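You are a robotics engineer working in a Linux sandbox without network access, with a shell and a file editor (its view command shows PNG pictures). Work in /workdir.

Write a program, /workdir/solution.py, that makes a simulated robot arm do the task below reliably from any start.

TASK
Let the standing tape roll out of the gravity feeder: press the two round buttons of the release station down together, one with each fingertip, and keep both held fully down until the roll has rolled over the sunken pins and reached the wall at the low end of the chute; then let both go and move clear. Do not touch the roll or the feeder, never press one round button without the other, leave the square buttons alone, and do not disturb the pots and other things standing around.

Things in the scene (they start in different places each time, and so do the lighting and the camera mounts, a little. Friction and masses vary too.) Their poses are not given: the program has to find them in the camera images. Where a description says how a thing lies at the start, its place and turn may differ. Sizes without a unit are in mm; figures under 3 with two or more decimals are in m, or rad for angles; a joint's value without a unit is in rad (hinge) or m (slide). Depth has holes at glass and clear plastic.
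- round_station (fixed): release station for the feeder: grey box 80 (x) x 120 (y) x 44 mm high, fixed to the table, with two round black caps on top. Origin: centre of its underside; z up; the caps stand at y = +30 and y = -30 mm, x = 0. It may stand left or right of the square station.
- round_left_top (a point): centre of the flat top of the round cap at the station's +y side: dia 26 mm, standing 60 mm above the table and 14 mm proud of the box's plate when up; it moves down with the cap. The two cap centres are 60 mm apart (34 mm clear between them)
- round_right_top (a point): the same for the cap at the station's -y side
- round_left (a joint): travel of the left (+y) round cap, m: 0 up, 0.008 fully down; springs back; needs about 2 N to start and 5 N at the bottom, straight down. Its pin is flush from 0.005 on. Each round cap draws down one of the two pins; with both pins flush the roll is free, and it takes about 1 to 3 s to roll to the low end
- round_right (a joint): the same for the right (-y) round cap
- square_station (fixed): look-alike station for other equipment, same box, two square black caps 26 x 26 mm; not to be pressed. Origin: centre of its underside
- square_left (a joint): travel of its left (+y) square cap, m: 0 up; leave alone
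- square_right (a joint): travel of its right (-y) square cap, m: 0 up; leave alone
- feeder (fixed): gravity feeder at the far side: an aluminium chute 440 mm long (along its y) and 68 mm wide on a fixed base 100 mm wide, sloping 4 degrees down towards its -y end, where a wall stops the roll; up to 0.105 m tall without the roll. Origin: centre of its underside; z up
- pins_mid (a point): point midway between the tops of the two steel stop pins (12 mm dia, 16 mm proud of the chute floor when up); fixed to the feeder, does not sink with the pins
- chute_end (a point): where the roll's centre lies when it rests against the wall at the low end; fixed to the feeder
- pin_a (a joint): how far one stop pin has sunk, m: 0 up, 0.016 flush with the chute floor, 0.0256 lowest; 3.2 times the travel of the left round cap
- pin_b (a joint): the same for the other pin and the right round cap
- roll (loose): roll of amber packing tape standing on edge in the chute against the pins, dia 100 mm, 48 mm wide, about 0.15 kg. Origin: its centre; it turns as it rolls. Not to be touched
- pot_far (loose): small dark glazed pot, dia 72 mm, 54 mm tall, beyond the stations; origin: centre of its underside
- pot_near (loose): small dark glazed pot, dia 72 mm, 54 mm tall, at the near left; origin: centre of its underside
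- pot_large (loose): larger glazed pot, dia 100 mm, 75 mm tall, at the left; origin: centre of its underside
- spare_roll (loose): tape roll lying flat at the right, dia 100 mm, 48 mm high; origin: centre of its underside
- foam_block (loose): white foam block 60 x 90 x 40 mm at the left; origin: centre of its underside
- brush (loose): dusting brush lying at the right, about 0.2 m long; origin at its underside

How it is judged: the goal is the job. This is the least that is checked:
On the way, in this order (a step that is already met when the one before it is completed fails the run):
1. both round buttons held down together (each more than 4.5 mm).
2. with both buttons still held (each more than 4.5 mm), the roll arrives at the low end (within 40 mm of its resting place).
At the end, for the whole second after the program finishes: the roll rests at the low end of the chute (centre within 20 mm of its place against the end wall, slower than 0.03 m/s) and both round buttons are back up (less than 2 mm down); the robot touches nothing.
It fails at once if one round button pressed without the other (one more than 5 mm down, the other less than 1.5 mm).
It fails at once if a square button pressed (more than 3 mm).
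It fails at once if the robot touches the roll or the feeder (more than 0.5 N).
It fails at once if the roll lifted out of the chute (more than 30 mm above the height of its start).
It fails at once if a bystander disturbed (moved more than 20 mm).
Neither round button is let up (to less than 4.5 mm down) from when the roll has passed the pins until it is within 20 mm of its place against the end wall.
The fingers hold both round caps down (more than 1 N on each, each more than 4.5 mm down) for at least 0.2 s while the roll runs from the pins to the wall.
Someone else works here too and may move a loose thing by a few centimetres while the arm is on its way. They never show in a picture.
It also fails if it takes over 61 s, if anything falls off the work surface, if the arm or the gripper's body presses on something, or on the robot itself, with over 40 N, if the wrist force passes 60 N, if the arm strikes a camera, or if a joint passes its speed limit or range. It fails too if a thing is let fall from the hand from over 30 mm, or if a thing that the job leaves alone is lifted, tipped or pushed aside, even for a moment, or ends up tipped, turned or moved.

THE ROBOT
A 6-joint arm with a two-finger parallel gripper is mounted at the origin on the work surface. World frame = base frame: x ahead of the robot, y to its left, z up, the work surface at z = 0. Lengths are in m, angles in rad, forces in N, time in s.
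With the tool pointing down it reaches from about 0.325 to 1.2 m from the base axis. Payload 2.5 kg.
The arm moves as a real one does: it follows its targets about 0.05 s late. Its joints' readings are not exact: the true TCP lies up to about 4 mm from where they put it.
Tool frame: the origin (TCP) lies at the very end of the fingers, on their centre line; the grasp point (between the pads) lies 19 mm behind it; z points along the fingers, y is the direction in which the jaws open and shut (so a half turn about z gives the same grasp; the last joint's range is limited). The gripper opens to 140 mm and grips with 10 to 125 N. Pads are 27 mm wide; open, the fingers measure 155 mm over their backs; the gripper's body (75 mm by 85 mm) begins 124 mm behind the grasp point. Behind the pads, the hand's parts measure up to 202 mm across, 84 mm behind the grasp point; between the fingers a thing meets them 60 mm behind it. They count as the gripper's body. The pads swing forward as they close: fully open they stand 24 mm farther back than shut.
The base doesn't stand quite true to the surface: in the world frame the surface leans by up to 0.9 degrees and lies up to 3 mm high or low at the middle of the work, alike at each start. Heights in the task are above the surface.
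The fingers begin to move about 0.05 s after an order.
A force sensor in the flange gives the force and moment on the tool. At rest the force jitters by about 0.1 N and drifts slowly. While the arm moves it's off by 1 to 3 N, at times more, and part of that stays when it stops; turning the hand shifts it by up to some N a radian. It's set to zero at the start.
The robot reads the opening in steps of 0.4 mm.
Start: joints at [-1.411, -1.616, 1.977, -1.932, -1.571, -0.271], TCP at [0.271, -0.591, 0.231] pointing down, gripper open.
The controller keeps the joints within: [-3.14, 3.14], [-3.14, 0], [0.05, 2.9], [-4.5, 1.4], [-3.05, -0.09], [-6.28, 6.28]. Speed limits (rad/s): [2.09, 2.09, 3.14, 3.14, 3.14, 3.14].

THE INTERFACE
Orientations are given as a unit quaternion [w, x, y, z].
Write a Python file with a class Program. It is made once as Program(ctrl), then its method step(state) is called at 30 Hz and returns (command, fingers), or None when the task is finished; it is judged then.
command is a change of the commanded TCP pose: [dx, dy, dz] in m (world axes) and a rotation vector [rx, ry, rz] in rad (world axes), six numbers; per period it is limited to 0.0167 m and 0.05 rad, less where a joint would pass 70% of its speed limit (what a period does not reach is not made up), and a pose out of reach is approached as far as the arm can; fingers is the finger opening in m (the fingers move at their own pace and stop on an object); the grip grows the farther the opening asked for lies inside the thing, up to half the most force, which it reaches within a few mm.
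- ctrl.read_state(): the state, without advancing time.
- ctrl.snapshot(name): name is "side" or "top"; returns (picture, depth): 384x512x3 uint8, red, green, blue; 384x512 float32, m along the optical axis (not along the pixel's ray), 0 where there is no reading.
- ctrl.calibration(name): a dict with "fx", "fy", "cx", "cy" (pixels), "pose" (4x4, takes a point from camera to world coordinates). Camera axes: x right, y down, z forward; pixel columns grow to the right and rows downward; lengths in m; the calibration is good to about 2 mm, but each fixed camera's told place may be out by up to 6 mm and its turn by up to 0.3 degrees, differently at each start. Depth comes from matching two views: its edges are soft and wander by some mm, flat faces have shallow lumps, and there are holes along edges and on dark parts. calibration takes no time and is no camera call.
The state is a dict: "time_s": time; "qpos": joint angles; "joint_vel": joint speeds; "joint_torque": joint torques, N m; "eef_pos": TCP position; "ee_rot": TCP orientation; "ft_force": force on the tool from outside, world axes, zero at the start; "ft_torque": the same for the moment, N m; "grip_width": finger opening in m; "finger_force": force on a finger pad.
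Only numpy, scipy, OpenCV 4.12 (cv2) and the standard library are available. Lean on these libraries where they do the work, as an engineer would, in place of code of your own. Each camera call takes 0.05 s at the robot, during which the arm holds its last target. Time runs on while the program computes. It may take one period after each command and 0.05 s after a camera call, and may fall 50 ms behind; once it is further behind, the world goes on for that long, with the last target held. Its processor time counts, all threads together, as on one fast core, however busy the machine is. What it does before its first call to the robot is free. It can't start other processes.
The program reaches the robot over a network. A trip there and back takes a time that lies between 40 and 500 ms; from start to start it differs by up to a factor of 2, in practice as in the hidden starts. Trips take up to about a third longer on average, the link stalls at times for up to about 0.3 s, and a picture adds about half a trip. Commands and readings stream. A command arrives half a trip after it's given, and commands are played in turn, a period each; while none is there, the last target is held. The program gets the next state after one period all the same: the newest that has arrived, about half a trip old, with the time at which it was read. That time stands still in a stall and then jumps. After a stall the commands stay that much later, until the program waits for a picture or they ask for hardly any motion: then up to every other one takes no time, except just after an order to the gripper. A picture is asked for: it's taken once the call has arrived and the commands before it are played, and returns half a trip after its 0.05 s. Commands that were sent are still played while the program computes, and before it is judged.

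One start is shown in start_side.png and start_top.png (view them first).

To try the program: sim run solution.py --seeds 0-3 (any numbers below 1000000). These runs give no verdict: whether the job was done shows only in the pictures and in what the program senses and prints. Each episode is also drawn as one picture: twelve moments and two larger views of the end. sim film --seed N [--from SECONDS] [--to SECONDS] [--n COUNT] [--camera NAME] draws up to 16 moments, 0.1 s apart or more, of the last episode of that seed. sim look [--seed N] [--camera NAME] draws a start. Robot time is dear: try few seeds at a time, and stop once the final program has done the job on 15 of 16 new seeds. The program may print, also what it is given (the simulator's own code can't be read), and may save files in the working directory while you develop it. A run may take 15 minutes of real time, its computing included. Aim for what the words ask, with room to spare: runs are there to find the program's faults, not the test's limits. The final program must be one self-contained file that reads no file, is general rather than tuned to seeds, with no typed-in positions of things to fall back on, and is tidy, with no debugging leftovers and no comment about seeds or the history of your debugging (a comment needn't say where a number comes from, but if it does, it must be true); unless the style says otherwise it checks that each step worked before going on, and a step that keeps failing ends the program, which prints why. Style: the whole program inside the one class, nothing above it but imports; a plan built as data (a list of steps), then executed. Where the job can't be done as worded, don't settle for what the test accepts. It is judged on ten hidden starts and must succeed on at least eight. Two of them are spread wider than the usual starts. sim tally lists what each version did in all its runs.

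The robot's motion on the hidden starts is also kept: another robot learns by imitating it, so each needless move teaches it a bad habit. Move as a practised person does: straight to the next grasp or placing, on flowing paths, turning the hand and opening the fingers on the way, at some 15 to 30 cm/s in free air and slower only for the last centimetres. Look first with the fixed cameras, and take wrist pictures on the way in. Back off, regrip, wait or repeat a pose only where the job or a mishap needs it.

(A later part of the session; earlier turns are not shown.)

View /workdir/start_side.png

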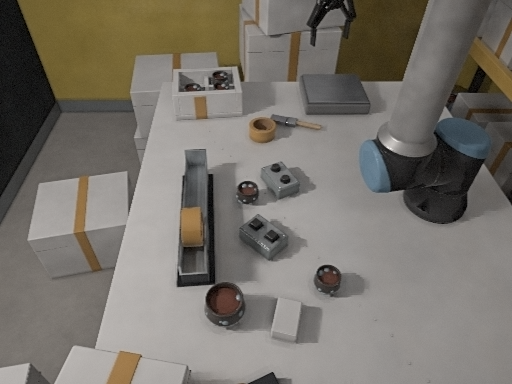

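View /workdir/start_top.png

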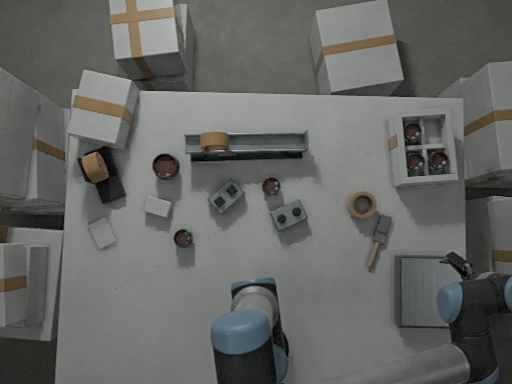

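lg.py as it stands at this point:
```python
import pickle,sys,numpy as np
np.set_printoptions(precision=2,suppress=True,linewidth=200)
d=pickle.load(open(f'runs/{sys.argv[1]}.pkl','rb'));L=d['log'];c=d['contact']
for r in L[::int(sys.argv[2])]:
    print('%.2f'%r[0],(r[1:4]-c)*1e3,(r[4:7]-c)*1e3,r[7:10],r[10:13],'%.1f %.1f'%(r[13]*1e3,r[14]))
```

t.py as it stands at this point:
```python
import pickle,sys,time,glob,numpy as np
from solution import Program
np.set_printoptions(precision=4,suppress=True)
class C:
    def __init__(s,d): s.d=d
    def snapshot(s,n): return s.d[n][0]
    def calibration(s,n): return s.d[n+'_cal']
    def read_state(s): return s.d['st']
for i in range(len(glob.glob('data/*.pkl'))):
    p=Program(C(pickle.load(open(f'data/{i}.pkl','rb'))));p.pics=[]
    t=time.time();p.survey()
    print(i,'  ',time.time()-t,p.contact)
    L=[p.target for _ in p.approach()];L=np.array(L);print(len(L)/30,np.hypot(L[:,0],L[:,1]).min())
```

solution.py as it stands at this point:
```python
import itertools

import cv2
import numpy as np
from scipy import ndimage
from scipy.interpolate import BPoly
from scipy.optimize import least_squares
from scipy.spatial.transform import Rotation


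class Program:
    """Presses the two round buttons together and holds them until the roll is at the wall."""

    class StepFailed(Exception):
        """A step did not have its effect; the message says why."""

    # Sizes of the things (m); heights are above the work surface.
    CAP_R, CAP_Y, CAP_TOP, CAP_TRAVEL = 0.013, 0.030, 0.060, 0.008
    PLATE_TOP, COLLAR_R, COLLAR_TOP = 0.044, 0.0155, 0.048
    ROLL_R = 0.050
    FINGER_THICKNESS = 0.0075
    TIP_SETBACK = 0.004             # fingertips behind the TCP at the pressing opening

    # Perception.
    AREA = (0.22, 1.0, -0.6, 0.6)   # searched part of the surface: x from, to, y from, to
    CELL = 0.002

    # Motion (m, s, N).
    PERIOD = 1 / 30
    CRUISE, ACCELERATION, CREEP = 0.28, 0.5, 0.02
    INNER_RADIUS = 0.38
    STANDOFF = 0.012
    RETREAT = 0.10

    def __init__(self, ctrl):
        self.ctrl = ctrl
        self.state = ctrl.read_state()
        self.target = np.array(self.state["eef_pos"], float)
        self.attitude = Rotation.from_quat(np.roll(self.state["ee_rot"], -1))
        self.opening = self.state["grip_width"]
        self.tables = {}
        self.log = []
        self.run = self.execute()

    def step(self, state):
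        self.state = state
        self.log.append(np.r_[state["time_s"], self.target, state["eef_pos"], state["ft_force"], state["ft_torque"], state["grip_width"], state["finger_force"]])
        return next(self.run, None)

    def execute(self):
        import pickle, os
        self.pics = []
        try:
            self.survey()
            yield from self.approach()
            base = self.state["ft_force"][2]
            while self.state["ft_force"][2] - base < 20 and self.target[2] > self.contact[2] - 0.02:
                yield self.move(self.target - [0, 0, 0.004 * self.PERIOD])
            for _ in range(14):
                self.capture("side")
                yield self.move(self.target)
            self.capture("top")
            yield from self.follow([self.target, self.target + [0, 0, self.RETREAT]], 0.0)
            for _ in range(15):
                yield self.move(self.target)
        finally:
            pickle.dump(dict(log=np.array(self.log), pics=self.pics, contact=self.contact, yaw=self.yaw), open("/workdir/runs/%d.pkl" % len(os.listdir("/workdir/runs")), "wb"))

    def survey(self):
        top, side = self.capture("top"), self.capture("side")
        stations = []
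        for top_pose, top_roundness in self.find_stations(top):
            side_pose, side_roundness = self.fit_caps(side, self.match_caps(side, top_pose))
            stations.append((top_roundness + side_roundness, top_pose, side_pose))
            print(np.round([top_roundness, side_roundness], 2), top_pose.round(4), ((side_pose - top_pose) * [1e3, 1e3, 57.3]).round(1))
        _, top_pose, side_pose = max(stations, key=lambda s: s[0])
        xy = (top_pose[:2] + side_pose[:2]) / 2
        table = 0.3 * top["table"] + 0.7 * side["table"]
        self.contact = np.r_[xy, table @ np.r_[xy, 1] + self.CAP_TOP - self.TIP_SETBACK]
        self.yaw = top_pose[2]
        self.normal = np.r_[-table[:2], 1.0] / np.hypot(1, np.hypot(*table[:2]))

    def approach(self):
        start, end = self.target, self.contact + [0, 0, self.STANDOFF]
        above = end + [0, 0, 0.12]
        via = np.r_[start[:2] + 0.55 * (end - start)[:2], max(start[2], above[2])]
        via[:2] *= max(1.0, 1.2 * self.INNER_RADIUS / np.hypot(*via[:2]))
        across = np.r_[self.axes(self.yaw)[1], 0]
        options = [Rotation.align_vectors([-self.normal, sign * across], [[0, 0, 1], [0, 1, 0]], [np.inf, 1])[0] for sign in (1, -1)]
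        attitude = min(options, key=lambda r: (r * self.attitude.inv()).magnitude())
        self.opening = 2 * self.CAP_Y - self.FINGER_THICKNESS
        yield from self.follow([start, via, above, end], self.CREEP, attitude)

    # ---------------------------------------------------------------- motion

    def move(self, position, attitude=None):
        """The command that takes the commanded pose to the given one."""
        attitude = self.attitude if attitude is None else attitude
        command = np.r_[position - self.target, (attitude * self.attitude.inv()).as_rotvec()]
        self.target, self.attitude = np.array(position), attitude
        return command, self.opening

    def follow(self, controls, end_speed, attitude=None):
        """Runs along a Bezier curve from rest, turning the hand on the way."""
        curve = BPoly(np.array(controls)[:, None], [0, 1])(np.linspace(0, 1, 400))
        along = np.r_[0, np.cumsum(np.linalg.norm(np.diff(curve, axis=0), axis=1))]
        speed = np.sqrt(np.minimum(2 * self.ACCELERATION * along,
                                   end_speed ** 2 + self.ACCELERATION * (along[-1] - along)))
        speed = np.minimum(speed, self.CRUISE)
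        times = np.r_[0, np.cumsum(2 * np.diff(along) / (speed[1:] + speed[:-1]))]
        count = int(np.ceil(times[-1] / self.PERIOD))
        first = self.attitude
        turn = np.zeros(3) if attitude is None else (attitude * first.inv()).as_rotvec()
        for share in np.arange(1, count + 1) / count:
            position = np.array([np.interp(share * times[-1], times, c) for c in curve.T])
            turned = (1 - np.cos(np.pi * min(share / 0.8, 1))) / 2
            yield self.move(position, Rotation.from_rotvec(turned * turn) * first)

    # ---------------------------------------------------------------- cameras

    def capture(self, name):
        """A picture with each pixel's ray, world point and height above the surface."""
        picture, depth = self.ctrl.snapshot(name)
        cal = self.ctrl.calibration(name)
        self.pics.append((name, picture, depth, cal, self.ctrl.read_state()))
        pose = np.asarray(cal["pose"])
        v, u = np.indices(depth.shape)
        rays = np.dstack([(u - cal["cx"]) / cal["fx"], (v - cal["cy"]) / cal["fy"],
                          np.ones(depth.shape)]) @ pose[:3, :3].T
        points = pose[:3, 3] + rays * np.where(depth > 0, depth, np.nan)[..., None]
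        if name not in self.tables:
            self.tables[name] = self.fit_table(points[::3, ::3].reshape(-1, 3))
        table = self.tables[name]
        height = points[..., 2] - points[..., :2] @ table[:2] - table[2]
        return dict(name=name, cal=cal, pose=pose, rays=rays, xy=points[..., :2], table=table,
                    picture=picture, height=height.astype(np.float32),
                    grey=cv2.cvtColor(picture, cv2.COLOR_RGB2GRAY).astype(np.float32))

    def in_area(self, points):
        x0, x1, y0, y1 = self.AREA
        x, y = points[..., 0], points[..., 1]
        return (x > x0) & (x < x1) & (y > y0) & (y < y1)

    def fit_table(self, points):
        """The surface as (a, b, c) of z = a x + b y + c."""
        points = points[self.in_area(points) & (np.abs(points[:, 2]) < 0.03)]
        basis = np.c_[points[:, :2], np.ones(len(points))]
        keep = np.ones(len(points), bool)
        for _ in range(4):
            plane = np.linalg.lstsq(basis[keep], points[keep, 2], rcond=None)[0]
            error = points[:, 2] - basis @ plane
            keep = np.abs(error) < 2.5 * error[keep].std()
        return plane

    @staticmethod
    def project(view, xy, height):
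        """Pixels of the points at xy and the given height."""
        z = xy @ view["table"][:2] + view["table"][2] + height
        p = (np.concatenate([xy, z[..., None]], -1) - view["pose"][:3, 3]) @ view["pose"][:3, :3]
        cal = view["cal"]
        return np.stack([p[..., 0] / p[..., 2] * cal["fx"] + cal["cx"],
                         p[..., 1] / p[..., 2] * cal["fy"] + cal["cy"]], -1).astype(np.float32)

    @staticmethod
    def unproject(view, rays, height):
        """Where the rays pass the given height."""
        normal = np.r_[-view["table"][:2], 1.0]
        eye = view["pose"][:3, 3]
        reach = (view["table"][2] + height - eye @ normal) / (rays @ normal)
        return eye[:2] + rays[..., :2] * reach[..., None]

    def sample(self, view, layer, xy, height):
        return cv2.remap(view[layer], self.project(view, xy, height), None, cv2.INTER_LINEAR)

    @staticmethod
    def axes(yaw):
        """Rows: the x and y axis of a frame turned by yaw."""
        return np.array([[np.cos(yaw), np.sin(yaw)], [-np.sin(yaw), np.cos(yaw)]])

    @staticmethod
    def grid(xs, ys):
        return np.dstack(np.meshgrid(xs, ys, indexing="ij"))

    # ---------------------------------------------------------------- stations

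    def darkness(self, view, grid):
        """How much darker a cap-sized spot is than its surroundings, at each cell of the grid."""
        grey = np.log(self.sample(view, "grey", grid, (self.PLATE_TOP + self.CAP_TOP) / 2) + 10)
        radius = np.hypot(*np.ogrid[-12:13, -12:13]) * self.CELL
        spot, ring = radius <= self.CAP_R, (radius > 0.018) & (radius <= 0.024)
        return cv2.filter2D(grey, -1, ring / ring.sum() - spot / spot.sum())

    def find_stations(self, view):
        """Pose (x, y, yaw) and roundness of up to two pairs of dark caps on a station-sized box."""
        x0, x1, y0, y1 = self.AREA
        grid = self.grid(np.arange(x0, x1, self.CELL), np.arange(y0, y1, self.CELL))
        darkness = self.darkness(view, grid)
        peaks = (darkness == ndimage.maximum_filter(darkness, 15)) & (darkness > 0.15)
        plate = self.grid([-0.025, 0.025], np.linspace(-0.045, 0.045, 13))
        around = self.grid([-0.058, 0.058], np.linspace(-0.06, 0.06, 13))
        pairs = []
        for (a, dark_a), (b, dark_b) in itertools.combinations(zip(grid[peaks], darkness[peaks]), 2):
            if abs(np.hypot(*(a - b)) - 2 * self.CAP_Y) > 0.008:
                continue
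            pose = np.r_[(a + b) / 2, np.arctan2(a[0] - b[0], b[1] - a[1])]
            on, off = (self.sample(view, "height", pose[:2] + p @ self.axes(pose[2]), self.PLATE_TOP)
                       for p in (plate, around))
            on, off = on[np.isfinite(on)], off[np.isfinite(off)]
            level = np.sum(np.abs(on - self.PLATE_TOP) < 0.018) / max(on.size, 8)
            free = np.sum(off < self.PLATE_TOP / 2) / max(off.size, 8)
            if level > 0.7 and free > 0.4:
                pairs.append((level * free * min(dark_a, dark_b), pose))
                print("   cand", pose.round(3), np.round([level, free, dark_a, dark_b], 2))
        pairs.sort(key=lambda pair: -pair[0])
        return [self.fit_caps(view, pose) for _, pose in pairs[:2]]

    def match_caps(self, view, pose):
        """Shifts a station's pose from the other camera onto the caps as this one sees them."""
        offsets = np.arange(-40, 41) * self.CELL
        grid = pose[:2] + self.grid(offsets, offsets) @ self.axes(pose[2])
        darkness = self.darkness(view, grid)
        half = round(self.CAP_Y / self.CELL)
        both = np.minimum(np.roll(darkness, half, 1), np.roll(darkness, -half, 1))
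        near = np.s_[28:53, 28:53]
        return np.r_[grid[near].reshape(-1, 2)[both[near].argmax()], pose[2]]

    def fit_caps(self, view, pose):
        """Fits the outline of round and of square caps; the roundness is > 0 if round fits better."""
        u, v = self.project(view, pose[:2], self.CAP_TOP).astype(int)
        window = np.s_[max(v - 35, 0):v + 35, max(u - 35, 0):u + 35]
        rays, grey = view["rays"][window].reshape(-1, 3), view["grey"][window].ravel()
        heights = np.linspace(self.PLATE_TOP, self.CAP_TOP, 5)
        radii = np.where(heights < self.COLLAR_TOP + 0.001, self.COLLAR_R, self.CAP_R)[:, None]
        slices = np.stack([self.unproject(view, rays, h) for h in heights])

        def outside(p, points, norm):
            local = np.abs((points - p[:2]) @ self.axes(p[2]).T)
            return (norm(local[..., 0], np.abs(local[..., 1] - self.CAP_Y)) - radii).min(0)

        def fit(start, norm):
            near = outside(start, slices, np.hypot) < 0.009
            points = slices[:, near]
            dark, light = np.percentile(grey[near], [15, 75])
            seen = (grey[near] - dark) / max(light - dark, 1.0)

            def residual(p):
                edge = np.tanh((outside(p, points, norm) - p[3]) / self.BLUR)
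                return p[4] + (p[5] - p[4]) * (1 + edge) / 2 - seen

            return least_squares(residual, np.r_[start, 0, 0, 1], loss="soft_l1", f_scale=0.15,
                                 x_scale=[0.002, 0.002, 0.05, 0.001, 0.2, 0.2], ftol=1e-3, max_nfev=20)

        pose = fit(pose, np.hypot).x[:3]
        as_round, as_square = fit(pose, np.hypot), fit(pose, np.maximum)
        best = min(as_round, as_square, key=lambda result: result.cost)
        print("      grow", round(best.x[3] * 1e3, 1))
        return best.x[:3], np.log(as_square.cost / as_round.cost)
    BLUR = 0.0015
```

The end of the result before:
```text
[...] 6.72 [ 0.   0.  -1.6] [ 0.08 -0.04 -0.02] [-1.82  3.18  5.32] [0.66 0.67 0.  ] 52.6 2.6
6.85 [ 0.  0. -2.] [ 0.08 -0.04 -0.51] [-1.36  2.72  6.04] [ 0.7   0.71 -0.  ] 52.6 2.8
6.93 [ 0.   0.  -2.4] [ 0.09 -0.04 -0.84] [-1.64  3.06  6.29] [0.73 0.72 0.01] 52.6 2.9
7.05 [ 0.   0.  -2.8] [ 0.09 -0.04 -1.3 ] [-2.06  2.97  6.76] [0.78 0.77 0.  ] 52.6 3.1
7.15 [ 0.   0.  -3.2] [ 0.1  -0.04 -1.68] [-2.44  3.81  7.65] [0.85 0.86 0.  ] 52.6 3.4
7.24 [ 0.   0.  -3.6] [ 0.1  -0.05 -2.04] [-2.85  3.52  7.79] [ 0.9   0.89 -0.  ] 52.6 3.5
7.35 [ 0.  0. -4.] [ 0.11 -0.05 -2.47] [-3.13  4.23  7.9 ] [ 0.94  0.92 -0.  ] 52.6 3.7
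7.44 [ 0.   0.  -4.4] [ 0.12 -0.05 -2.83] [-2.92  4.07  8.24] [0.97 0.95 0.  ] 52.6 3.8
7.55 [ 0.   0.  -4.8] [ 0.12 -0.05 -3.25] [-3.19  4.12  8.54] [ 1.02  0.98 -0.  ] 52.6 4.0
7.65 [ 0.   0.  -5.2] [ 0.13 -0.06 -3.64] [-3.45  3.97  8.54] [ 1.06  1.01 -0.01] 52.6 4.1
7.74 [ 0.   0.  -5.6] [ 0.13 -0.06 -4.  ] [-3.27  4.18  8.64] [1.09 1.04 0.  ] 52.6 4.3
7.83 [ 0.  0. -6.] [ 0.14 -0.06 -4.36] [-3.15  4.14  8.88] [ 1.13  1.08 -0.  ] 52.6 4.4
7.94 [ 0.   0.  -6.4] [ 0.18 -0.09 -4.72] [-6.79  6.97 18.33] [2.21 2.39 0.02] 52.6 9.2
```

```bash
cd /workdir; python3 lg.py 0 1 | tail -8; python3 lg.py 0 1 | sed -n 150,160p; python3 - <<'E'
import pickle,cv2,numpy as np
d=pickle.load(open('runs/0.pkl','rb'));print([(p[0],p[4]['time_s'],p[4]['ft_force'],p[4]['eef_pos']-d['contact'],p[4]['finger_force']) for p in d['pics']])
E
```

View /workdir/pics/film_7_2.png

```text
7.74 [ 0.   0.  -5.6] [ 0.13 -0.06 -4.  ] [-3.27  4.18  8.64] [1.09 1.04 0.  ] 52.6 4.3
7.78 [ 0.    0.   -5.73] [ 0.14 -0.06 -4.13] [-3.08  4.63  8.6 ] [ 1.11  1.05 -0.01] 52.6 4.3
7.80 [ 0.    0.   -5.87] [ 0.14 -0.06 -4.23] [-3.37  4.38  8.74] [1.12 1.06 0.  ] 52.6 4.4
7.83 [ 0.  0. -6.] [ 0.14 -0.06 -4.36] [-3.15  4.14  8.88] [ 1.13  1.08 -0.  ] 52.6 4.4
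7.88 [ 0.    0.   -6.13] [ 0.14 -0.06 -4.53] [-3.46  4.19  8.91] [ 1.15  1.07 -0.  ] 52.6 4.5
7.92 [ 0.    0.   -6.27] [ 0.15 -0.07 -4.68] [-4.98  5.36 13.81] [1.6  1.61 0.  ] 52.6 6.9
7.94 [ 0.   0.  -6.4] [ 0.18 -0.09 -4.72] [-6.79  6.97 18.33] [2.21 2.39 0.02] 52.6 9.2
7.97 [ 0.    0.   -6.53] [ 0.2  -0.11 -4.77] [-9.25  8.68 23.54] [2.83 3.18 0.01] 52.6 11.6
5.62 [0.   0.   2.93] [-0.    0.    4.28] [-0.07  1.03  1.02] [-0.02  0.03 -0.02] 52.6 0.0
5.62 [0.  0.  2.8] [-0.    0.    4.28] [-0.07  1.03  1.02] [-0.02  0.03 -0.02] 52.6 0.0
5.65 [0.   0.   2.67] [-0.    0.    4.15] [0.12 1.34 0.54] [-0.02  0.04 -0.01] 52.6 0.0
5.72 [0.   0.   2.53] [-0.    0.    3.88] [0.11 0.9  1.03] [-0.02  0.04 -0.  ] 52.6 0.0
5.75 [0.  0.  2.4] [-0.    0.    3.75] [0.11 0.57 0.93] [-0.02  0.03 -0.  ] 52.6 0.0
5.78 [0.   0.   2.27] [-0.   -0.    3.61] [0.06 1.27 1.46] [-0.02  0.04 -0.  ] 52.6 0.0
5.82 [0.   0.   2.13] [-0.    0.    3.48] [0.1  1.04 1.54] [-0.01  0.04 -0.01] 52.6 0.4
5.85 [0. 0. 2.] [ 0.03 -0.02  3.39] [-1.44  1.68  4.19] [ 0.37  0.5  -0.01] 52.6 1.5
5.88 [0.   0.   1.87] [ 0.03 -0.02  3.27] [-0.99  1.75  4.08] [ 0.34  0.48 -0.  ] 52.6 1.5
5.92 [0.   0.   1.73] [ 0.03 -0.02  3.14] [-1.46  2.16  4.14] [ 0.34  0.46 -0.  ] 52.6 1.5
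5.92 [0.  0.  1.6] [ 0.03 -0.02  3.11] [-1.93  1.91  4.37] [ 0.33  0.46 -0.01] 52.6 1.5
[('top', 0.25, array([-0.03992291, -0.23638362,  0.02206481]), array([-0.16446756, -0.43746364,  0.1765671 ]), 0.0), ('side', 0.525, array([-0.18547525, -0.22405254,  0.02840814]), array([-0.16446686, -0.43746135,  0.17656837]), 0.0)]
```

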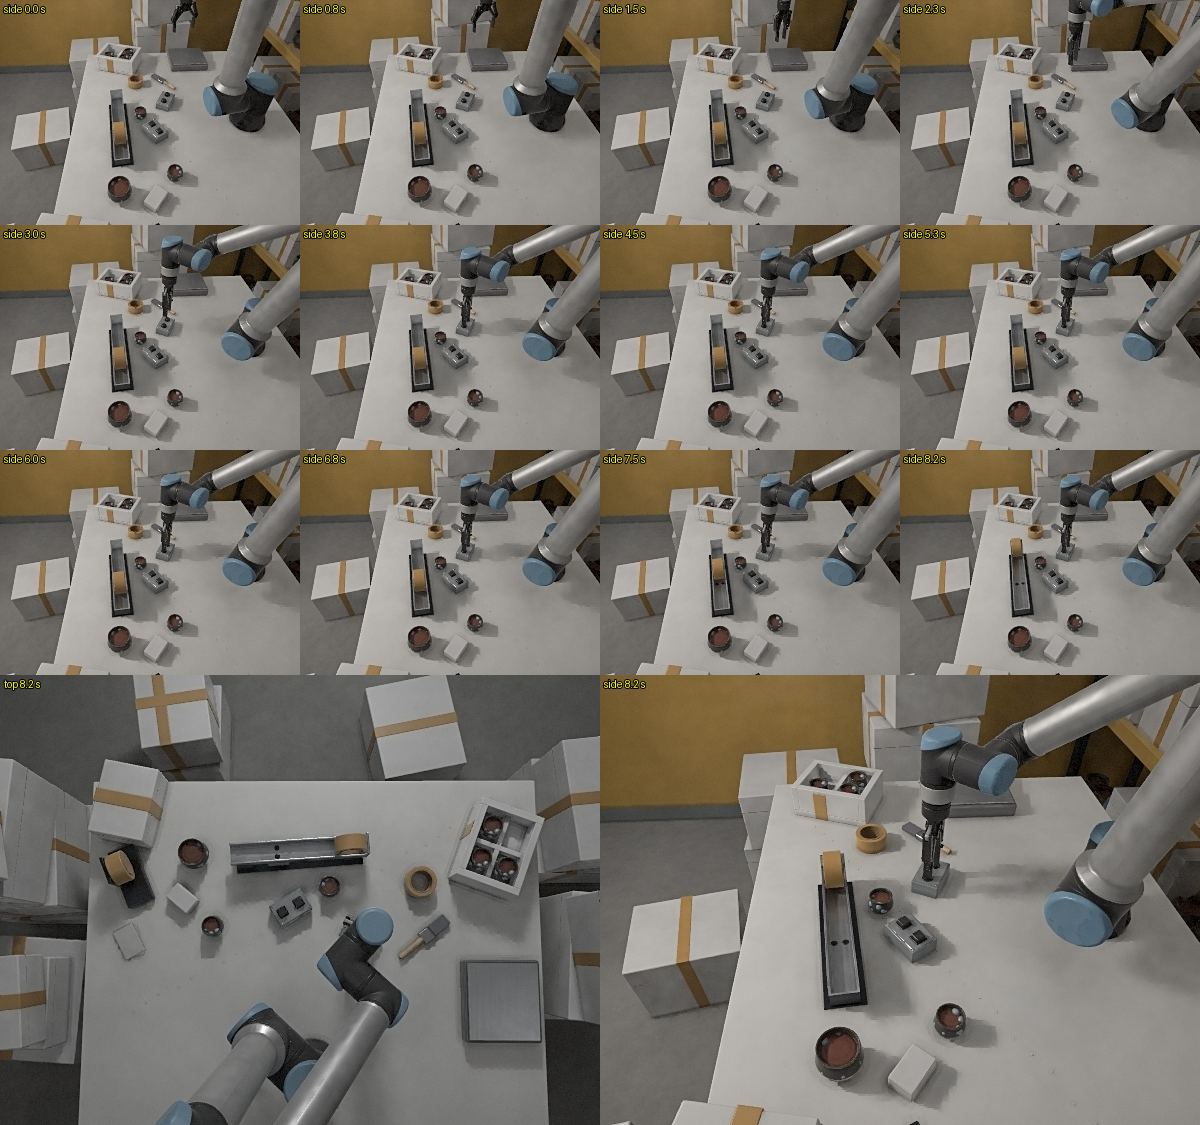

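```bash
cd /workdir; cat > solution.py <<'E'
import itertools

import cv2
import numpy as np
from scipy import ndimage
from scipy.interpolate import BPoly
from scipy.optimize import least_squares
from scipy.spatial.transform import Rotation


class Program:
    """Presses the two round buttons together and holds them until the roll is at the wall."""

    class StepFailed(Exception):
        """A step did not have its effect; the message says why."""

    # Sizes (m); heights are above the work surface.
    CAP_R, CAP_Y, CAP_TOP, CAP_TRAVEL = 0.013, 0.030, 0.060, 0.008
    PLATE_TOP, COLLAR_R, COLLAR_TOP = 0.044, 0.0155, 0.048
    ROLL_R = 0.050
    CHUTE_HEIGHT = 0.070
    PRESS_OPENING = 2 * CAP_Y - 0.0075  # the 7.5 mm thick fingertips stand on the cap centres
    TIP_SETBACK = 0.002                 # fingertips behind the TCP at that opening

    # Perception (m).
    AREA = (0.22, 1.0, -0.6, 0.6)       # searched part of the surface: x from, to, y from, to
    CELL = 0.002
    EDGE_BLUR = 0.0015

    # Motion (m, s).
    PERIOD = 1 / 30
    CRUISE, ACCELERATION = 0.28, 0.5
    PRESS_SPEED, SEAT_SPEED = 0.020, 0.0008
    INNER_RADIUS = 0.38                 # the path bows out to stay about this far from the base
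    HEIGHT_DOUBT = 0.013                # how far the caps may lie from their seen height
    STANDOFF, RETREAT = 0.015, 0.10
    HOLD_TIME = 5.0

    # Forces on one fingertip (N), and on the wrist in free air.
    TOUCH, SPRING_UP, SPRING_DOWN = 0.3, 1.5, 4.5
    HOLD_MIN, HOLD_MAX = 5.8, 12.0
    BUMP = 15.0

    def __init__(self, ctrl):
        self.ctrl = ctrl
        self.state = ctrl.read_state()
        self.take_measured_pose()
        self.opening = self.state["grip_width"]
        self.tables = {}
        self.on_buttons = False
        plan = [
            dict(name="look at the scene", action=self.look, tries=4),
            dict(name="move over the round buttons", action=self.approach, tries=2),
            dict(name="press both buttons", action=self.press, tries=1),
            dict(name="hold until the roll is at the wall", action=self.hold, tries=3),
            dict(name="let go and move clear", action=self.release, tries=2),
        ]
        self.commands = self.execute(plan)

    def step(self, state):
        self.fresh = state["time_s"] > self.state["time_s"]
        self.state = state
        return next(self.commands, None)

    def execute(self, plan):
        """Runs the steps in turn. Each yields commands and raises StepFailed if it did not work."""
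        for step in plan:
            for attempt in range(1, step["tries"] + 1):
                try:
                    yield from step["action"]()
                    break
                except self.StepFailed as reason:
                    print(f"'{step['name']}' failed (try {attempt} of {step['tries']}): {reason}")
            else:
                print(f"Giving up at '{step['name']}'.")
                if self.on_buttons:
                    yield from self.lift()
                return
        print("Done: the roll rests at the wall and the hand is clear.")

    # ---------------------------------------------------------------- steps

    def look(self):
        top, side = self.capture("top"), self.capture("side")
        self.locate_buttons(top, side)
        self.locate_chute(top, side)
        yield self.move(self.target)

    def approach(self):
        """One curve that ends straight above the caps, turning the hand and setting the fingers."""
        start, end = self.target, self.touch_point + [0, 0, self.STANDOFF]
        above = end + [0, 0, 0.12]
        via = np.r_[start[:2] + 0.55 * (end - start)[:2], max(start[2], above[2])]
        via[:2] *= max(1.0, 1.2 * self.INNER_RADIUS / np.hypot(*via[:2]))
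        curve = self.bezier(start, via, above, end)
        across = np.r_[self.axes(self.station_yaw)[1], 0]
        attitudes = [Rotation.align_vectors([-self.up, sign * across], [[0, 0, 1], [0, 1, 0]],
                                            [np.inf, 1])[0] for sign in (1, -1)]
        attitude = min(attitudes, key=lambda r: (r * self.attitude.inv()).magnitude())
        self.opening = self.PRESS_OPENING
        for command in self.follow(curve, self.PRESS_SPEED, attitude):
            if np.linalg.norm(self.state["ft_force"]) > self.BUMP:
                raise self.StepFailed("the hand met something on the way")
            yield command
        # Readings lag behind the commands, so they are compared with the path, not its end.
        off_path = np.linalg.norm(curve - self.state["eef_pos"], axis=1).min()
        if off_path > 0.005 or abs(self.state["grip_width"] - self.opening) > 0.003:
            for _ in range(round(1 / self.PERIOD)):
                yield self.move(self.target)
            self.take_measured_pose()
            if (np.linalg.norm(self.target - end) > 0.002
                    or abs(self.state["grip_width"] - self.opening) > 0.003):
                raise self.StepFailed("the fingers are not over the caps")

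    def press(self):
        """Pushes the caps to their end stop.

        The stop is stiff and the readings are late, so the hand goes briskly only as far as the
        stop is known not to be, and seats the caps very slowly from there.
        """
        self.on_buttons = True
        free_z = self.touch_point[2] + self.HEIGHT_DOUBT
        safe_z = free_z - self.CAP_TRAVEL
        deadline = self.state["time_s"] + 15.0
        while True:
            z, force = self.state["eef_pos"][2], self.state["finger_force"]
            if force < self.TOUCH:
                free_z = min(free_z, z)
                safe_z = min(safe_z, free_z - self.CAP_TRAVEL - 0.0002)
            elif force > self.SPRING_UP:
                left = (self.SPRING_DOWN - force) / (self.SPRING_DOWN - self.SPRING_UP)
                safe_z = min(safe_z, z - 0.8 * left * self.CAP_TRAVEL)
            if force > self.HOLD_MIN and free_z - z > 0.75 * self.CAP_TRAVEL:
                return
            if force > self.HOLD_MAX:
                raise self.StepFailed("the fingers met something that does not give way")
            if free_z < self.touch_point[2] - self.HEIGHT_DOUBT:
                raise self.StepFailed("no caps under the fingers")
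            if self.state["time_s"] > deadline:
                raise self.StepFailed("the caps did not reach their stop")
            speed = np.clip((self.target[2] - safe_z) / (2 * self.PERIOD),
                            self.SEAT_SPEED * self.fresh, self.PRESS_SPEED)
            yield self.move(self.target - [0, 0, speed * self.PERIOD])

    def hold(self):
        """Keeps the caps on their stop until two pictures in a row show the roll at the wall."""
        deadline = self.state["time_s"] + self.HOLD_TIME
        cameras, last_gap = ["side", "top"], None
        while self.state["time_s"] < deadline:
            gap = self.gap_to_wall(self.capture(cameras[0]))
            if gap is None:
                cameras.reverse()
            elif last_gap is not None and abs(gap) < 0.015 and abs(gap - last_gap) < 0.004:
                return
            last_gap = gap
            self.state = self.ctrl.read_state()
            force = self.state["finger_force"]
            trim = 0.0001 * (int(force > self.HOLD_MAX) - int(force < self.HOLD_MIN))
            yield self.move(self.target + [0, 0, trim])
        raise self.StepFailed("the roll cannot be seen" if last_gap is None else
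                              f"the roll is not at rest at the wall ({last_gap * 1000:.0f} mm away)")

    def release(self):
        yield from self.lift()
        deadline = self.state["time_s"] + 2.0
        while (self.state["eef_pos"][2] < self.touch_point[2] + self.RETREAT / 2
               or self.state["finger_force"] > self.TOUCH):
            if self.state["time_s"] > deadline:
                raise self.StepFailed("the hand has not come clear of the buttons")
            yield self.move(self.target)

    # ---------------------------------------------------------------- motion

    def take_measured_pose(self):
        self.target = np.array(self.state["eef_pos"], float)
        self.attitude = Rotation.from_quat(np.roll(self.state["ee_rot"], -1))

    def move(self, position, attitude=None):
        """The command that takes the commanded pose to the given one."""
        attitude = self.attitude if attitude is None else attitude
        command = np.r_[position - self.target, (attitude * self.attitude.inv()).as_rotvec()]
        self.target, self.attitude = np.array(position), attitude
        return command, self.opening

    @staticmethod
    def bezier(*controls):
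        return BPoly(np.array(controls)[:, None], [0, 1])(np.linspace(0, 1, 1000))

    def follow(self, curve, end_speed, attitude=None):
        """Runs along a curve from rest, braking gently; the turn is over before the end."""
        along = np.r_[0, np.cumsum(np.linalg.norm(np.diff(curve, axis=0), axis=1))]
        speed = np.sqrt(np.minimum(2 * self.ACCELERATION * along,
                                   end_speed ** 2 + self.ACCELERATION * (along[-1] - along)))
        speed = np.minimum(speed, self.CRUISE)
        times = np.r_[0, np.cumsum(2 * np.diff(along) / (speed[1:] + speed[:-1]))]
        count = int(np.ceil(times[-1] / self.PERIOD))
        first = self.attitude
        turn = np.zeros(3) if attitude is None else (attitude * first.inv()).as_rotvec()
        for share in np.arange(1, count + 1) / count:
            position = np.array([np.interp(share * times[-1], times, c) for c in curve.T])
            turned = (1 - np.cos(np.pi * min(share / 0.8, 1))) / 2
            yield self.move(position, Rotation.from_rotvec(turned * turn) * first)

    def lift(self):
        yield from self.follow(self.bezier(self.target, self.target + self.RETREAT * self.up), 0.0)
        self.on_buttons = False

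    # ---------------------------------------------------------------- cameras

    def capture(self, name):
        """A picture with each pixel's ray, place on the surface and height above it."""
        picture, depth = self.ctrl.snapshot(name)
        cal = self.ctrl.calibration(name)
        pose = np.asarray(cal["pose"])
        v, u = np.indices(depth.shape)
        rays = np.dstack([(u - cal["cx"]) / cal["fx"], (v - cal["cy"]) / cal["fy"],
                          np.ones(depth.shape)]) @ pose[:3, :3].T
        points = pose[:3, 3] + rays * np.where(depth > 0, depth, np.nan)[..., None]
        if name not in self.tables:
            self.tables[name] = self.fit_table(points[::3, ::3].reshape(-1, 3))
        table = self.tables[name]
        height = points[..., 2] - points[..., :2] @ table[:2] - table[2]
        hsv = cv2.cvtColor(picture, cv2.COLOR_RGB2HSV)
        return dict(name=name, cal=cal, pose=pose, table=table, rays=rays, xy=points[..., :2],
                    height=height.astype(np.float32),
                    grey=cv2.cvtColor(picture, cv2.COLOR_RGB2GRAY).astype(np.float32),
                    amber=cv2.inRange(hsv, (9, 80, 35), (28, 255, 255)) > 0)

    def in_area(self, points):
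        x0, x1, y0, y1 = self.AREA
        x, y = points[..., 0], points[..., 1]
        return (x > x0) & (x < x1) & (y > y0) & (y < y1)

    def fit_table(self, points):
        """The surface as (a, b, c) of z = a x + b y + c."""
        points = points[self.in_area(points) & (np.abs(points[:, 2]) < 0.03)]
        if len(points) < 500:
            raise self.StepFailed("the work surface is not in view")
        basis = np.c_[points[:, :2], np.ones(len(points))]
        keep = np.ones(len(points), bool)
        for _ in range(4):
            plane = np.linalg.lstsq(basis[keep], points[keep, 2], rcond=None)[0]
            error = points[:, 2] - basis @ plane
            keep = np.abs(error) < 2.5 * error[keep].std()
        return plane

    @staticmethod
    def project(view, xy, height):
        """Pixels of the points at xy and the given height."""
        z = xy @ view["table"][:2] + view["table"][2] + height
        p = (np.concatenate([xy, z[..., None]], -1) - view["pose"][:3, 3]) @ view["pose"][:3, :3]
        cal = view["cal"]
        return np.stack([p[..., 0] / p[..., 2] * cal["fx"] + cal["cx"],
                         p[..., 1] / p[..., 2] * cal["fy"] + cal["cy"]], -1).astype(np.float32)

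    @staticmethod
    def unproject(view, rays, height):
        """Where the rays pass the given height."""
        normal = np.r_[-view["table"][:2], 1.0]
        eye = view["pose"][:3, 3]
        reach = (view["table"][2] + height - eye @ normal) / (rays @ normal)
        return eye[:2] + rays[..., :2] * reach[..., None]

    def sample(self, view, layer, grid, height):
        return cv2.remap(view[layer], self.project(view, grid, height), None, cv2.INTER_LINEAR)

    def share_between(self, view, grid, height, low, high):
        """The share of the depth readings on a level grid that lie between two heights."""
        seen = self.sample(view, "height", grid, height)
        return np.sum((seen > low) & (seen < high)) / max(np.isfinite(seen).sum(), seen.size / 3)

    @staticmethod
    def axes(yaw):
        """Rows: the x and y axis of a frame turned by yaw."""
        return np.array([[np.cos(yaw), np.sin(yaw)], [-np.sin(yaw), np.cos(yaw)]])

    def grid(self, xs, ys, pose=(0.0, 0.0, 0.0)):
        """World places of a grid laid out in the frame at pose (x, y, yaw)."""
        return pose[:2] + np.dstack(np.meshgrid(xs, ys, indexing="ij")) @ self.axes(pose[2])

    # ---------------------------------------------------------------- stations

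    def locate_buttons(self, top, side):
        """Picks the station with round caps and averages the two cameras' views of it."""
        stations = []
        for pose, roundness in self.find_stations(top):
            side_pose, side_roundness = self.fit_caps(side, self.match_caps(side, pose))
            if np.hypot(*(side_pose - pose)[:2]) < 0.028 and abs(side_pose[2] - pose[2]) < 0.1:
                pose, roundness = (pose + side_pose) / 2, roundness + side_roundness / 2
            stations.append((roundness, pose))
        stations.sort(key=lambda station: -station[0])
        if not stations or stations[0][0] < 0.05:
            raise self.StepFailed("no station with round caps found")
        if len(stations) > 1 and stations[0][0] - stations[1][0] < 0.2:
            raise self.StepFailed("cannot tell the round caps from the square ones")
        x, y, self.station_yaw = stations[0][1]
        table = 0.3 * top["table"] + 0.7 * side["table"]  # the nearer camera has the better depth
        self.touch_point = np.array([x, y, table @ [x, y, 1] + self.CAP_TOP - self.TIP_SETBACK])
        up = np.r_[-(top["table"] + side["table"])[:2] / 2, 1.0]
        self.up = up / np.linalg.norm(up)

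    def darkness(self, view, grid):
        """How much darker a cap-sized spot is than its surroundings, at each cell of the grid."""
        grey = np.log(self.sample(view, "grey", grid, (self.PLATE_TOP + self.CAP_TOP) / 2) + 10)
        radius = np.hypot(*np.ogrid[-12:13, -12:13]) * self.CELL
        spot, ring = radius <= self.CAP_R, (radius > 0.018) & (radius <= 0.024)
        return cv2.filter2D(grey, -1, ring / ring.sum() - spot / spot.sum())

    def find_stations(self, view):
        """Pose (x, y, yaw) and roundness of up to two pairs of dark caps on a station-sized box."""
        x0, x1, y0, y1 = self.AREA
        grid = self.grid(np.arange(x0, x1, self.CELL), np.arange(y0, y1, self.CELL))
        darkness = self.darkness(view, grid)
        peaks = (darkness == ndimage.maximum_filter(darkness, 15)) & (darkness > 0.15)
        pairs = []
        for (a, dark_a), (b, dark_b) in itertools.combinations(zip(grid[peaks], darkness[peaks]), 2):
            if abs(np.hypot(*(a - b)) - 2 * self.CAP_Y) > 0.008:
                continue
            pose = np.r_[(a + b) / 2, np.arctan2(a[0] - b[0], b[1] - a[1])]
            plate = self.grid([-0.025, 0.025], np.linspace(-0.045, 0.045, 13), pose)
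            beside = self.grid([-0.058, 0.058], np.linspace(-0.06, 0.06, 13), pose)
            level = self.share_between(view, plate, self.PLATE_TOP, 0.026, 0.064)
            free = self.share_between(view, beside, self.PLATE_TOP, -0.03, 0.022)
            if level > 0.85 and free > 0.4:
                pairs.append((level * free * min(dark_a, dark_b), pose))
        poses = []
        for _, pose in sorted(pairs, key=lambda pair: -pair[0]):
            if all(np.hypot(*(pose - other)[:2]) > 0.07 for other in poses):
                poses.append(pose)
        return [self.fit_caps(view, pose) for pose in poses[:2]]

    def match_caps(self, view, pose):
        """Shifts a station's pose from the other camera onto the caps as this one sees them."""
        offsets = np.arange(-40, 41) * self.CELL
        grid = self.grid(offsets, offsets, pose)
        darkness = self.darkness(view, grid)
        half = round(self.CAP_Y / self.CELL)
        both = np.minimum(np.roll(darkness, half, 1), np.roll(darkness, -half, 1))
        near = np.ix_(np.abs(offsets) < 0.025, np.abs(offsets) < 0.025)
        return np.r_[grid[near].reshape(-1, 2)[both[near].argmax()], pose[2]]

    def fit_caps(self, view, pose):
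        """Fits the outlines of round and of square caps; the roundness is > 0 if round fit better."""
        u, v = self.project(view, pose[:2], self.CAP_TOP).astype(int)
        window = np.s_[max(v - 35, 0):max(v + 35, 0), max(u - 35, 0):max(u + 35, 0)]
        rays, grey = view["rays"][window].reshape(-1, 3), view["grey"][window].ravel()
        heights = np.linspace(self.PLATE_TOP, self.CAP_TOP, 5)
        radii = np.where(heights < self.COLLAR_TOP + 0.001, self.COLLAR_R, self.CAP_R)[:, None]
        slices = np.stack([self.unproject(view, rays, h) for h in heights])

        def outside(p, points, norm):
            local = np.abs((points - p[:2]) @ self.axes(p[2]).T)
            return (norm(local[..., 0], np.abs(local[..., 1] - self.CAP_Y)) - radii).min(0)

        def fit(start, norm):
            near = outside(start, slices, np.hypot) < 0.009
            if near.sum() < 50:
                return None
            points = slices[:, near]
            dark, light = np.percentile(grey[near], [15, 75])
            seen = (grey[near] - dark) / max(light - dark, 1.0)

            def residual(p):
                growth, cap, plate = p[3:]
                edge = np.tanh((outside(p, points, norm) - growth) / self.EDGE_BLUR)
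                return cap + (plate - cap) * (1 + edge) / 2 - seen

            return least_squares(residual, np.r_[start, 0, 0, 1], loss="soft_l1", f_scale=0.15,
                                 x_scale=[0.002, 0.002, 0.05, 0.001, 0.2, 0.2],
                                 ftol=1e-3, max_nfev=20)

        rough = fit(pose, np.hypot)
        fits = [fit(rough.x[:3], norm) for norm in (np.hypot, np.maximum)] if rough else [None]
        if not all(fits):
            return np.full(3, np.nan), -np.inf
        as_round, as_square = fits
        return min(fits, key=lambda f: f.cost).x[:3], np.log(as_square.cost / as_round.cost)

    # ---------------------------------------------------------------- feeder

    def locate_chute(self, top, side):
        """Finds the tall amber thing from which a narrow raised chute leads to a wall.

        The chute's frame has its origin at the waiting roll and its x axis pointing downhill.
        """
        tall = top["amber"] & (top["height"] > 0.10) & self.in_area(top["xy"])
        labels, count = ndimage.label(tall)
        yaws = np.radians(np.arange(-135, -44, 1.5))
        downhill = np.linspace(0.08, 0.28, 14)
        best = 0.0
        for label in range(1, count + 1):
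            blob = top["xy"][labels == label]
            if len(blob) < 80:
                continue
            poses = [np.r_[np.median(blob, axis=0), yaw] for yaw in yaws]
            scores = ndimage.uniform_filter1d([
                self.share_between(top, self.grid(downhill, [-0.02, 0, 0.02], pose),
                                   self.CHUTE_HEIGHT, 0.04, 0.11)
                * self.share_between(top, self.grid(downhill, [-0.06, 0.06], pose),
                                     self.CHUTE_HEIGHT, -0.03, 0.035) for pose in poses], 5)
            if scores.max() > best:
                best, self.chute = scores.max(), poses[scores.argmax()]
        if best < 0.4:
            raise self.StepFailed("no roll standing in a chute found")
        walls = {}
        for view in (top, side):
            along, across = self.in_chute(view)
            wall = ((along > 0.22) & (along < 0.40) & (np.abs(across) < 0.02)
                    & (view["height"] > 0.075) & (view["height"] < 0.115))
            if wall.sum() >= 10:
                walls[view["name"]] = np.median(along[wall])
        if "side" not in walls:
            raise self.StepFailed("the wall at the low end of the chute was not found")
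        self.wall = walls["side"]
        self.camera_shift = {"side": 0.0}
        self.camera_shift["top"] = (self.roll_centre(side) or 0.0) - (self.roll_centre(top) or 0.0)

    def in_chute(self, view):
        return np.moveaxis((view["xy"] - self.chute[:2]) @ self.axes(self.chute[2]).T, -1, 0)

    def roll_centre(self, view):
        """The roll's place along the chute, from a circle fitted to its tread; None if hidden."""
        along, across = self.in_chute(view)
        tread = (view["amber"] & (along > -0.15) & (along < self.wall + 0.02)
                 & (np.abs(across) < 0.02) & (view["height"] > 0.09) & (view["height"] < 0.20))
        if tread.sum() < 60:
            return None
        s, h = along[tread], view["height"][tread]
        return least_squares(lambda c: np.hypot(s - c[0], h - c[1]) - self.ROLL_R,
                             [np.median(s), np.percentile(h, 90) - self.ROLL_R],
                             loss="soft_l1", f_scale=0.003).x[0]

    def gap_to_wall(self, view):
        centre = self.roll_centre(view)
        if centre is None:
            return None
        return self.wall - self.ROLL_R - centre - self.camera_shift[view["name"]]
E
cat > t.py <<'E'
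import pickle,sys,time,glob,numpy as np
from solution import Program
np.set_printoptions(precision=4,suppress=True)
class C:
    def __init__(s,d): s.d=d
    def snapshot(s,n): return s.d[n][0]
    def calibration(s,n): return s.d[n+'_cal']
    def read_state(s): return s.d['st']
for i in range(len(glob.glob('data/*.pkl'))):
    p=Program(C(pickle.load(open(f'data/{i}.pkl','rb'))))
    t=time.time();list(p.look())
    print(i,'  %.2f'%(time.time()-t),p.touch_point,p.chute,p.wall,p.camera_shift,[p.gap_to_wall(p.capture(n)) for n in('side','top')])
E
python3 t.py
cat > mkdev.py <<'E'
s=open('solution.py').read()
s+='''

Base=Program
import pickle,os,time
class Program(Base):
    def __init__(s,c):
        s.log=[];s.pics=[];s.fits=[];super().__init__(c)
    def capture(s,n):
        v=super().capture(n);s.pics.append({k:v[k] for k in('name','cal','pose','table','grey')});return v
    def fit_caps(s,v,p):
        r=super().fit_caps(v,p);s.fits.append((v['name'],)+r);return r
    def gap_to_wall(s,v):
        g=super().gap_to_wall(v);st=s.ctrl.read_state();print(v['name'],'%.2f'%st['time_s'],None if g is None else round(g*1e3,1),'ff %.1f'%st['finger_force'],st['ft_force'].round(1));return g
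    def step(s,state):
        s.log.append(np.r_[state["time_s"], s.target, state["eef_pos"], state["ft_force"], state["ft_torque"], state["grip_width"], state["finger_force"]])
        r=super().step(state)
        if r is None:
            s.capture('side');s.capture('side');n='/workdir/runs/%d.pkl'%(time.time()*1000%1e8)
            print(n,[(f[0],round(f[2],2)) for f in s.fits],s.touch_point.round(3))
            pickle.dump(dict(log=np.array(s.log),pics=s.pics[:2]+s.pics[-3:],contact=s.touch_point,yaw=s.station_yaw,fits=s.fits,up=s.up,end=s.ctrl.read_state()),open(n,'wb'))
        return r
'''
open('dev.py','w').write(s)
E
python3 mkdev.py
```

```text
0   0.18 [0.4472 0.1649 0.0544] [ 0.7158  0.1808 -1.4399] 0.32088802512118675 {'side': 0.0, 'top': np.float64(0.0007941608155107825)} [np.float64(0.27473885488348726), np.float64(0.2747388548834873)]
1   0.15 [ 0.4124 -0.208   0.0542] [ 0.7017  0.0932 -1.597 ] 0.35164361466983096 {'side': 0.0, 'top': np.float64(0.017570099818500447)} [np.float64(0.2750478260142799), np.float64(0.2750478260142799)]
2   0.15 [ 0.4112 -0.1505  0.0612] [ 0.7176  0.08   -1.5708] 0.3143473123742162 {'side': 0.0, 'top': np.float64(-0.0023712325731362876)} [np.float64(0.2766036335515498), np.float64(0.2766036335515498)]
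3   0.19 [ 0.4359 -0.1532  0.0566] [ 0.6847  0.148  -1.4661] 0.3209180416194489 {'side': 0.0, 'top': np.float64(0.0006932841110243509)} [np.float64(0.2771918432176811), np.float64(0.27719184321768103)]
4   0.16 [0.4939 0.1992 0.052 ] [ 0.7373  0.2094 -1.5708] 0.3208834003280946 {'side': 0.0, 'top': np.float64(0.0011614776414838953)} [np.float64(0.2741976167177142), np.float64(0.2741976167177142)]
5   0.17 [ 0.4007 -0.1703  0.0559] [ 0.7366  0.0995 -1.5708] 0.3230598042108272 {'side': 0.0, 'top': np.float64(-0.0018689741011664795)} [np.float64(0.2772892812775517), np.float64(0.27728928127755176)]
```

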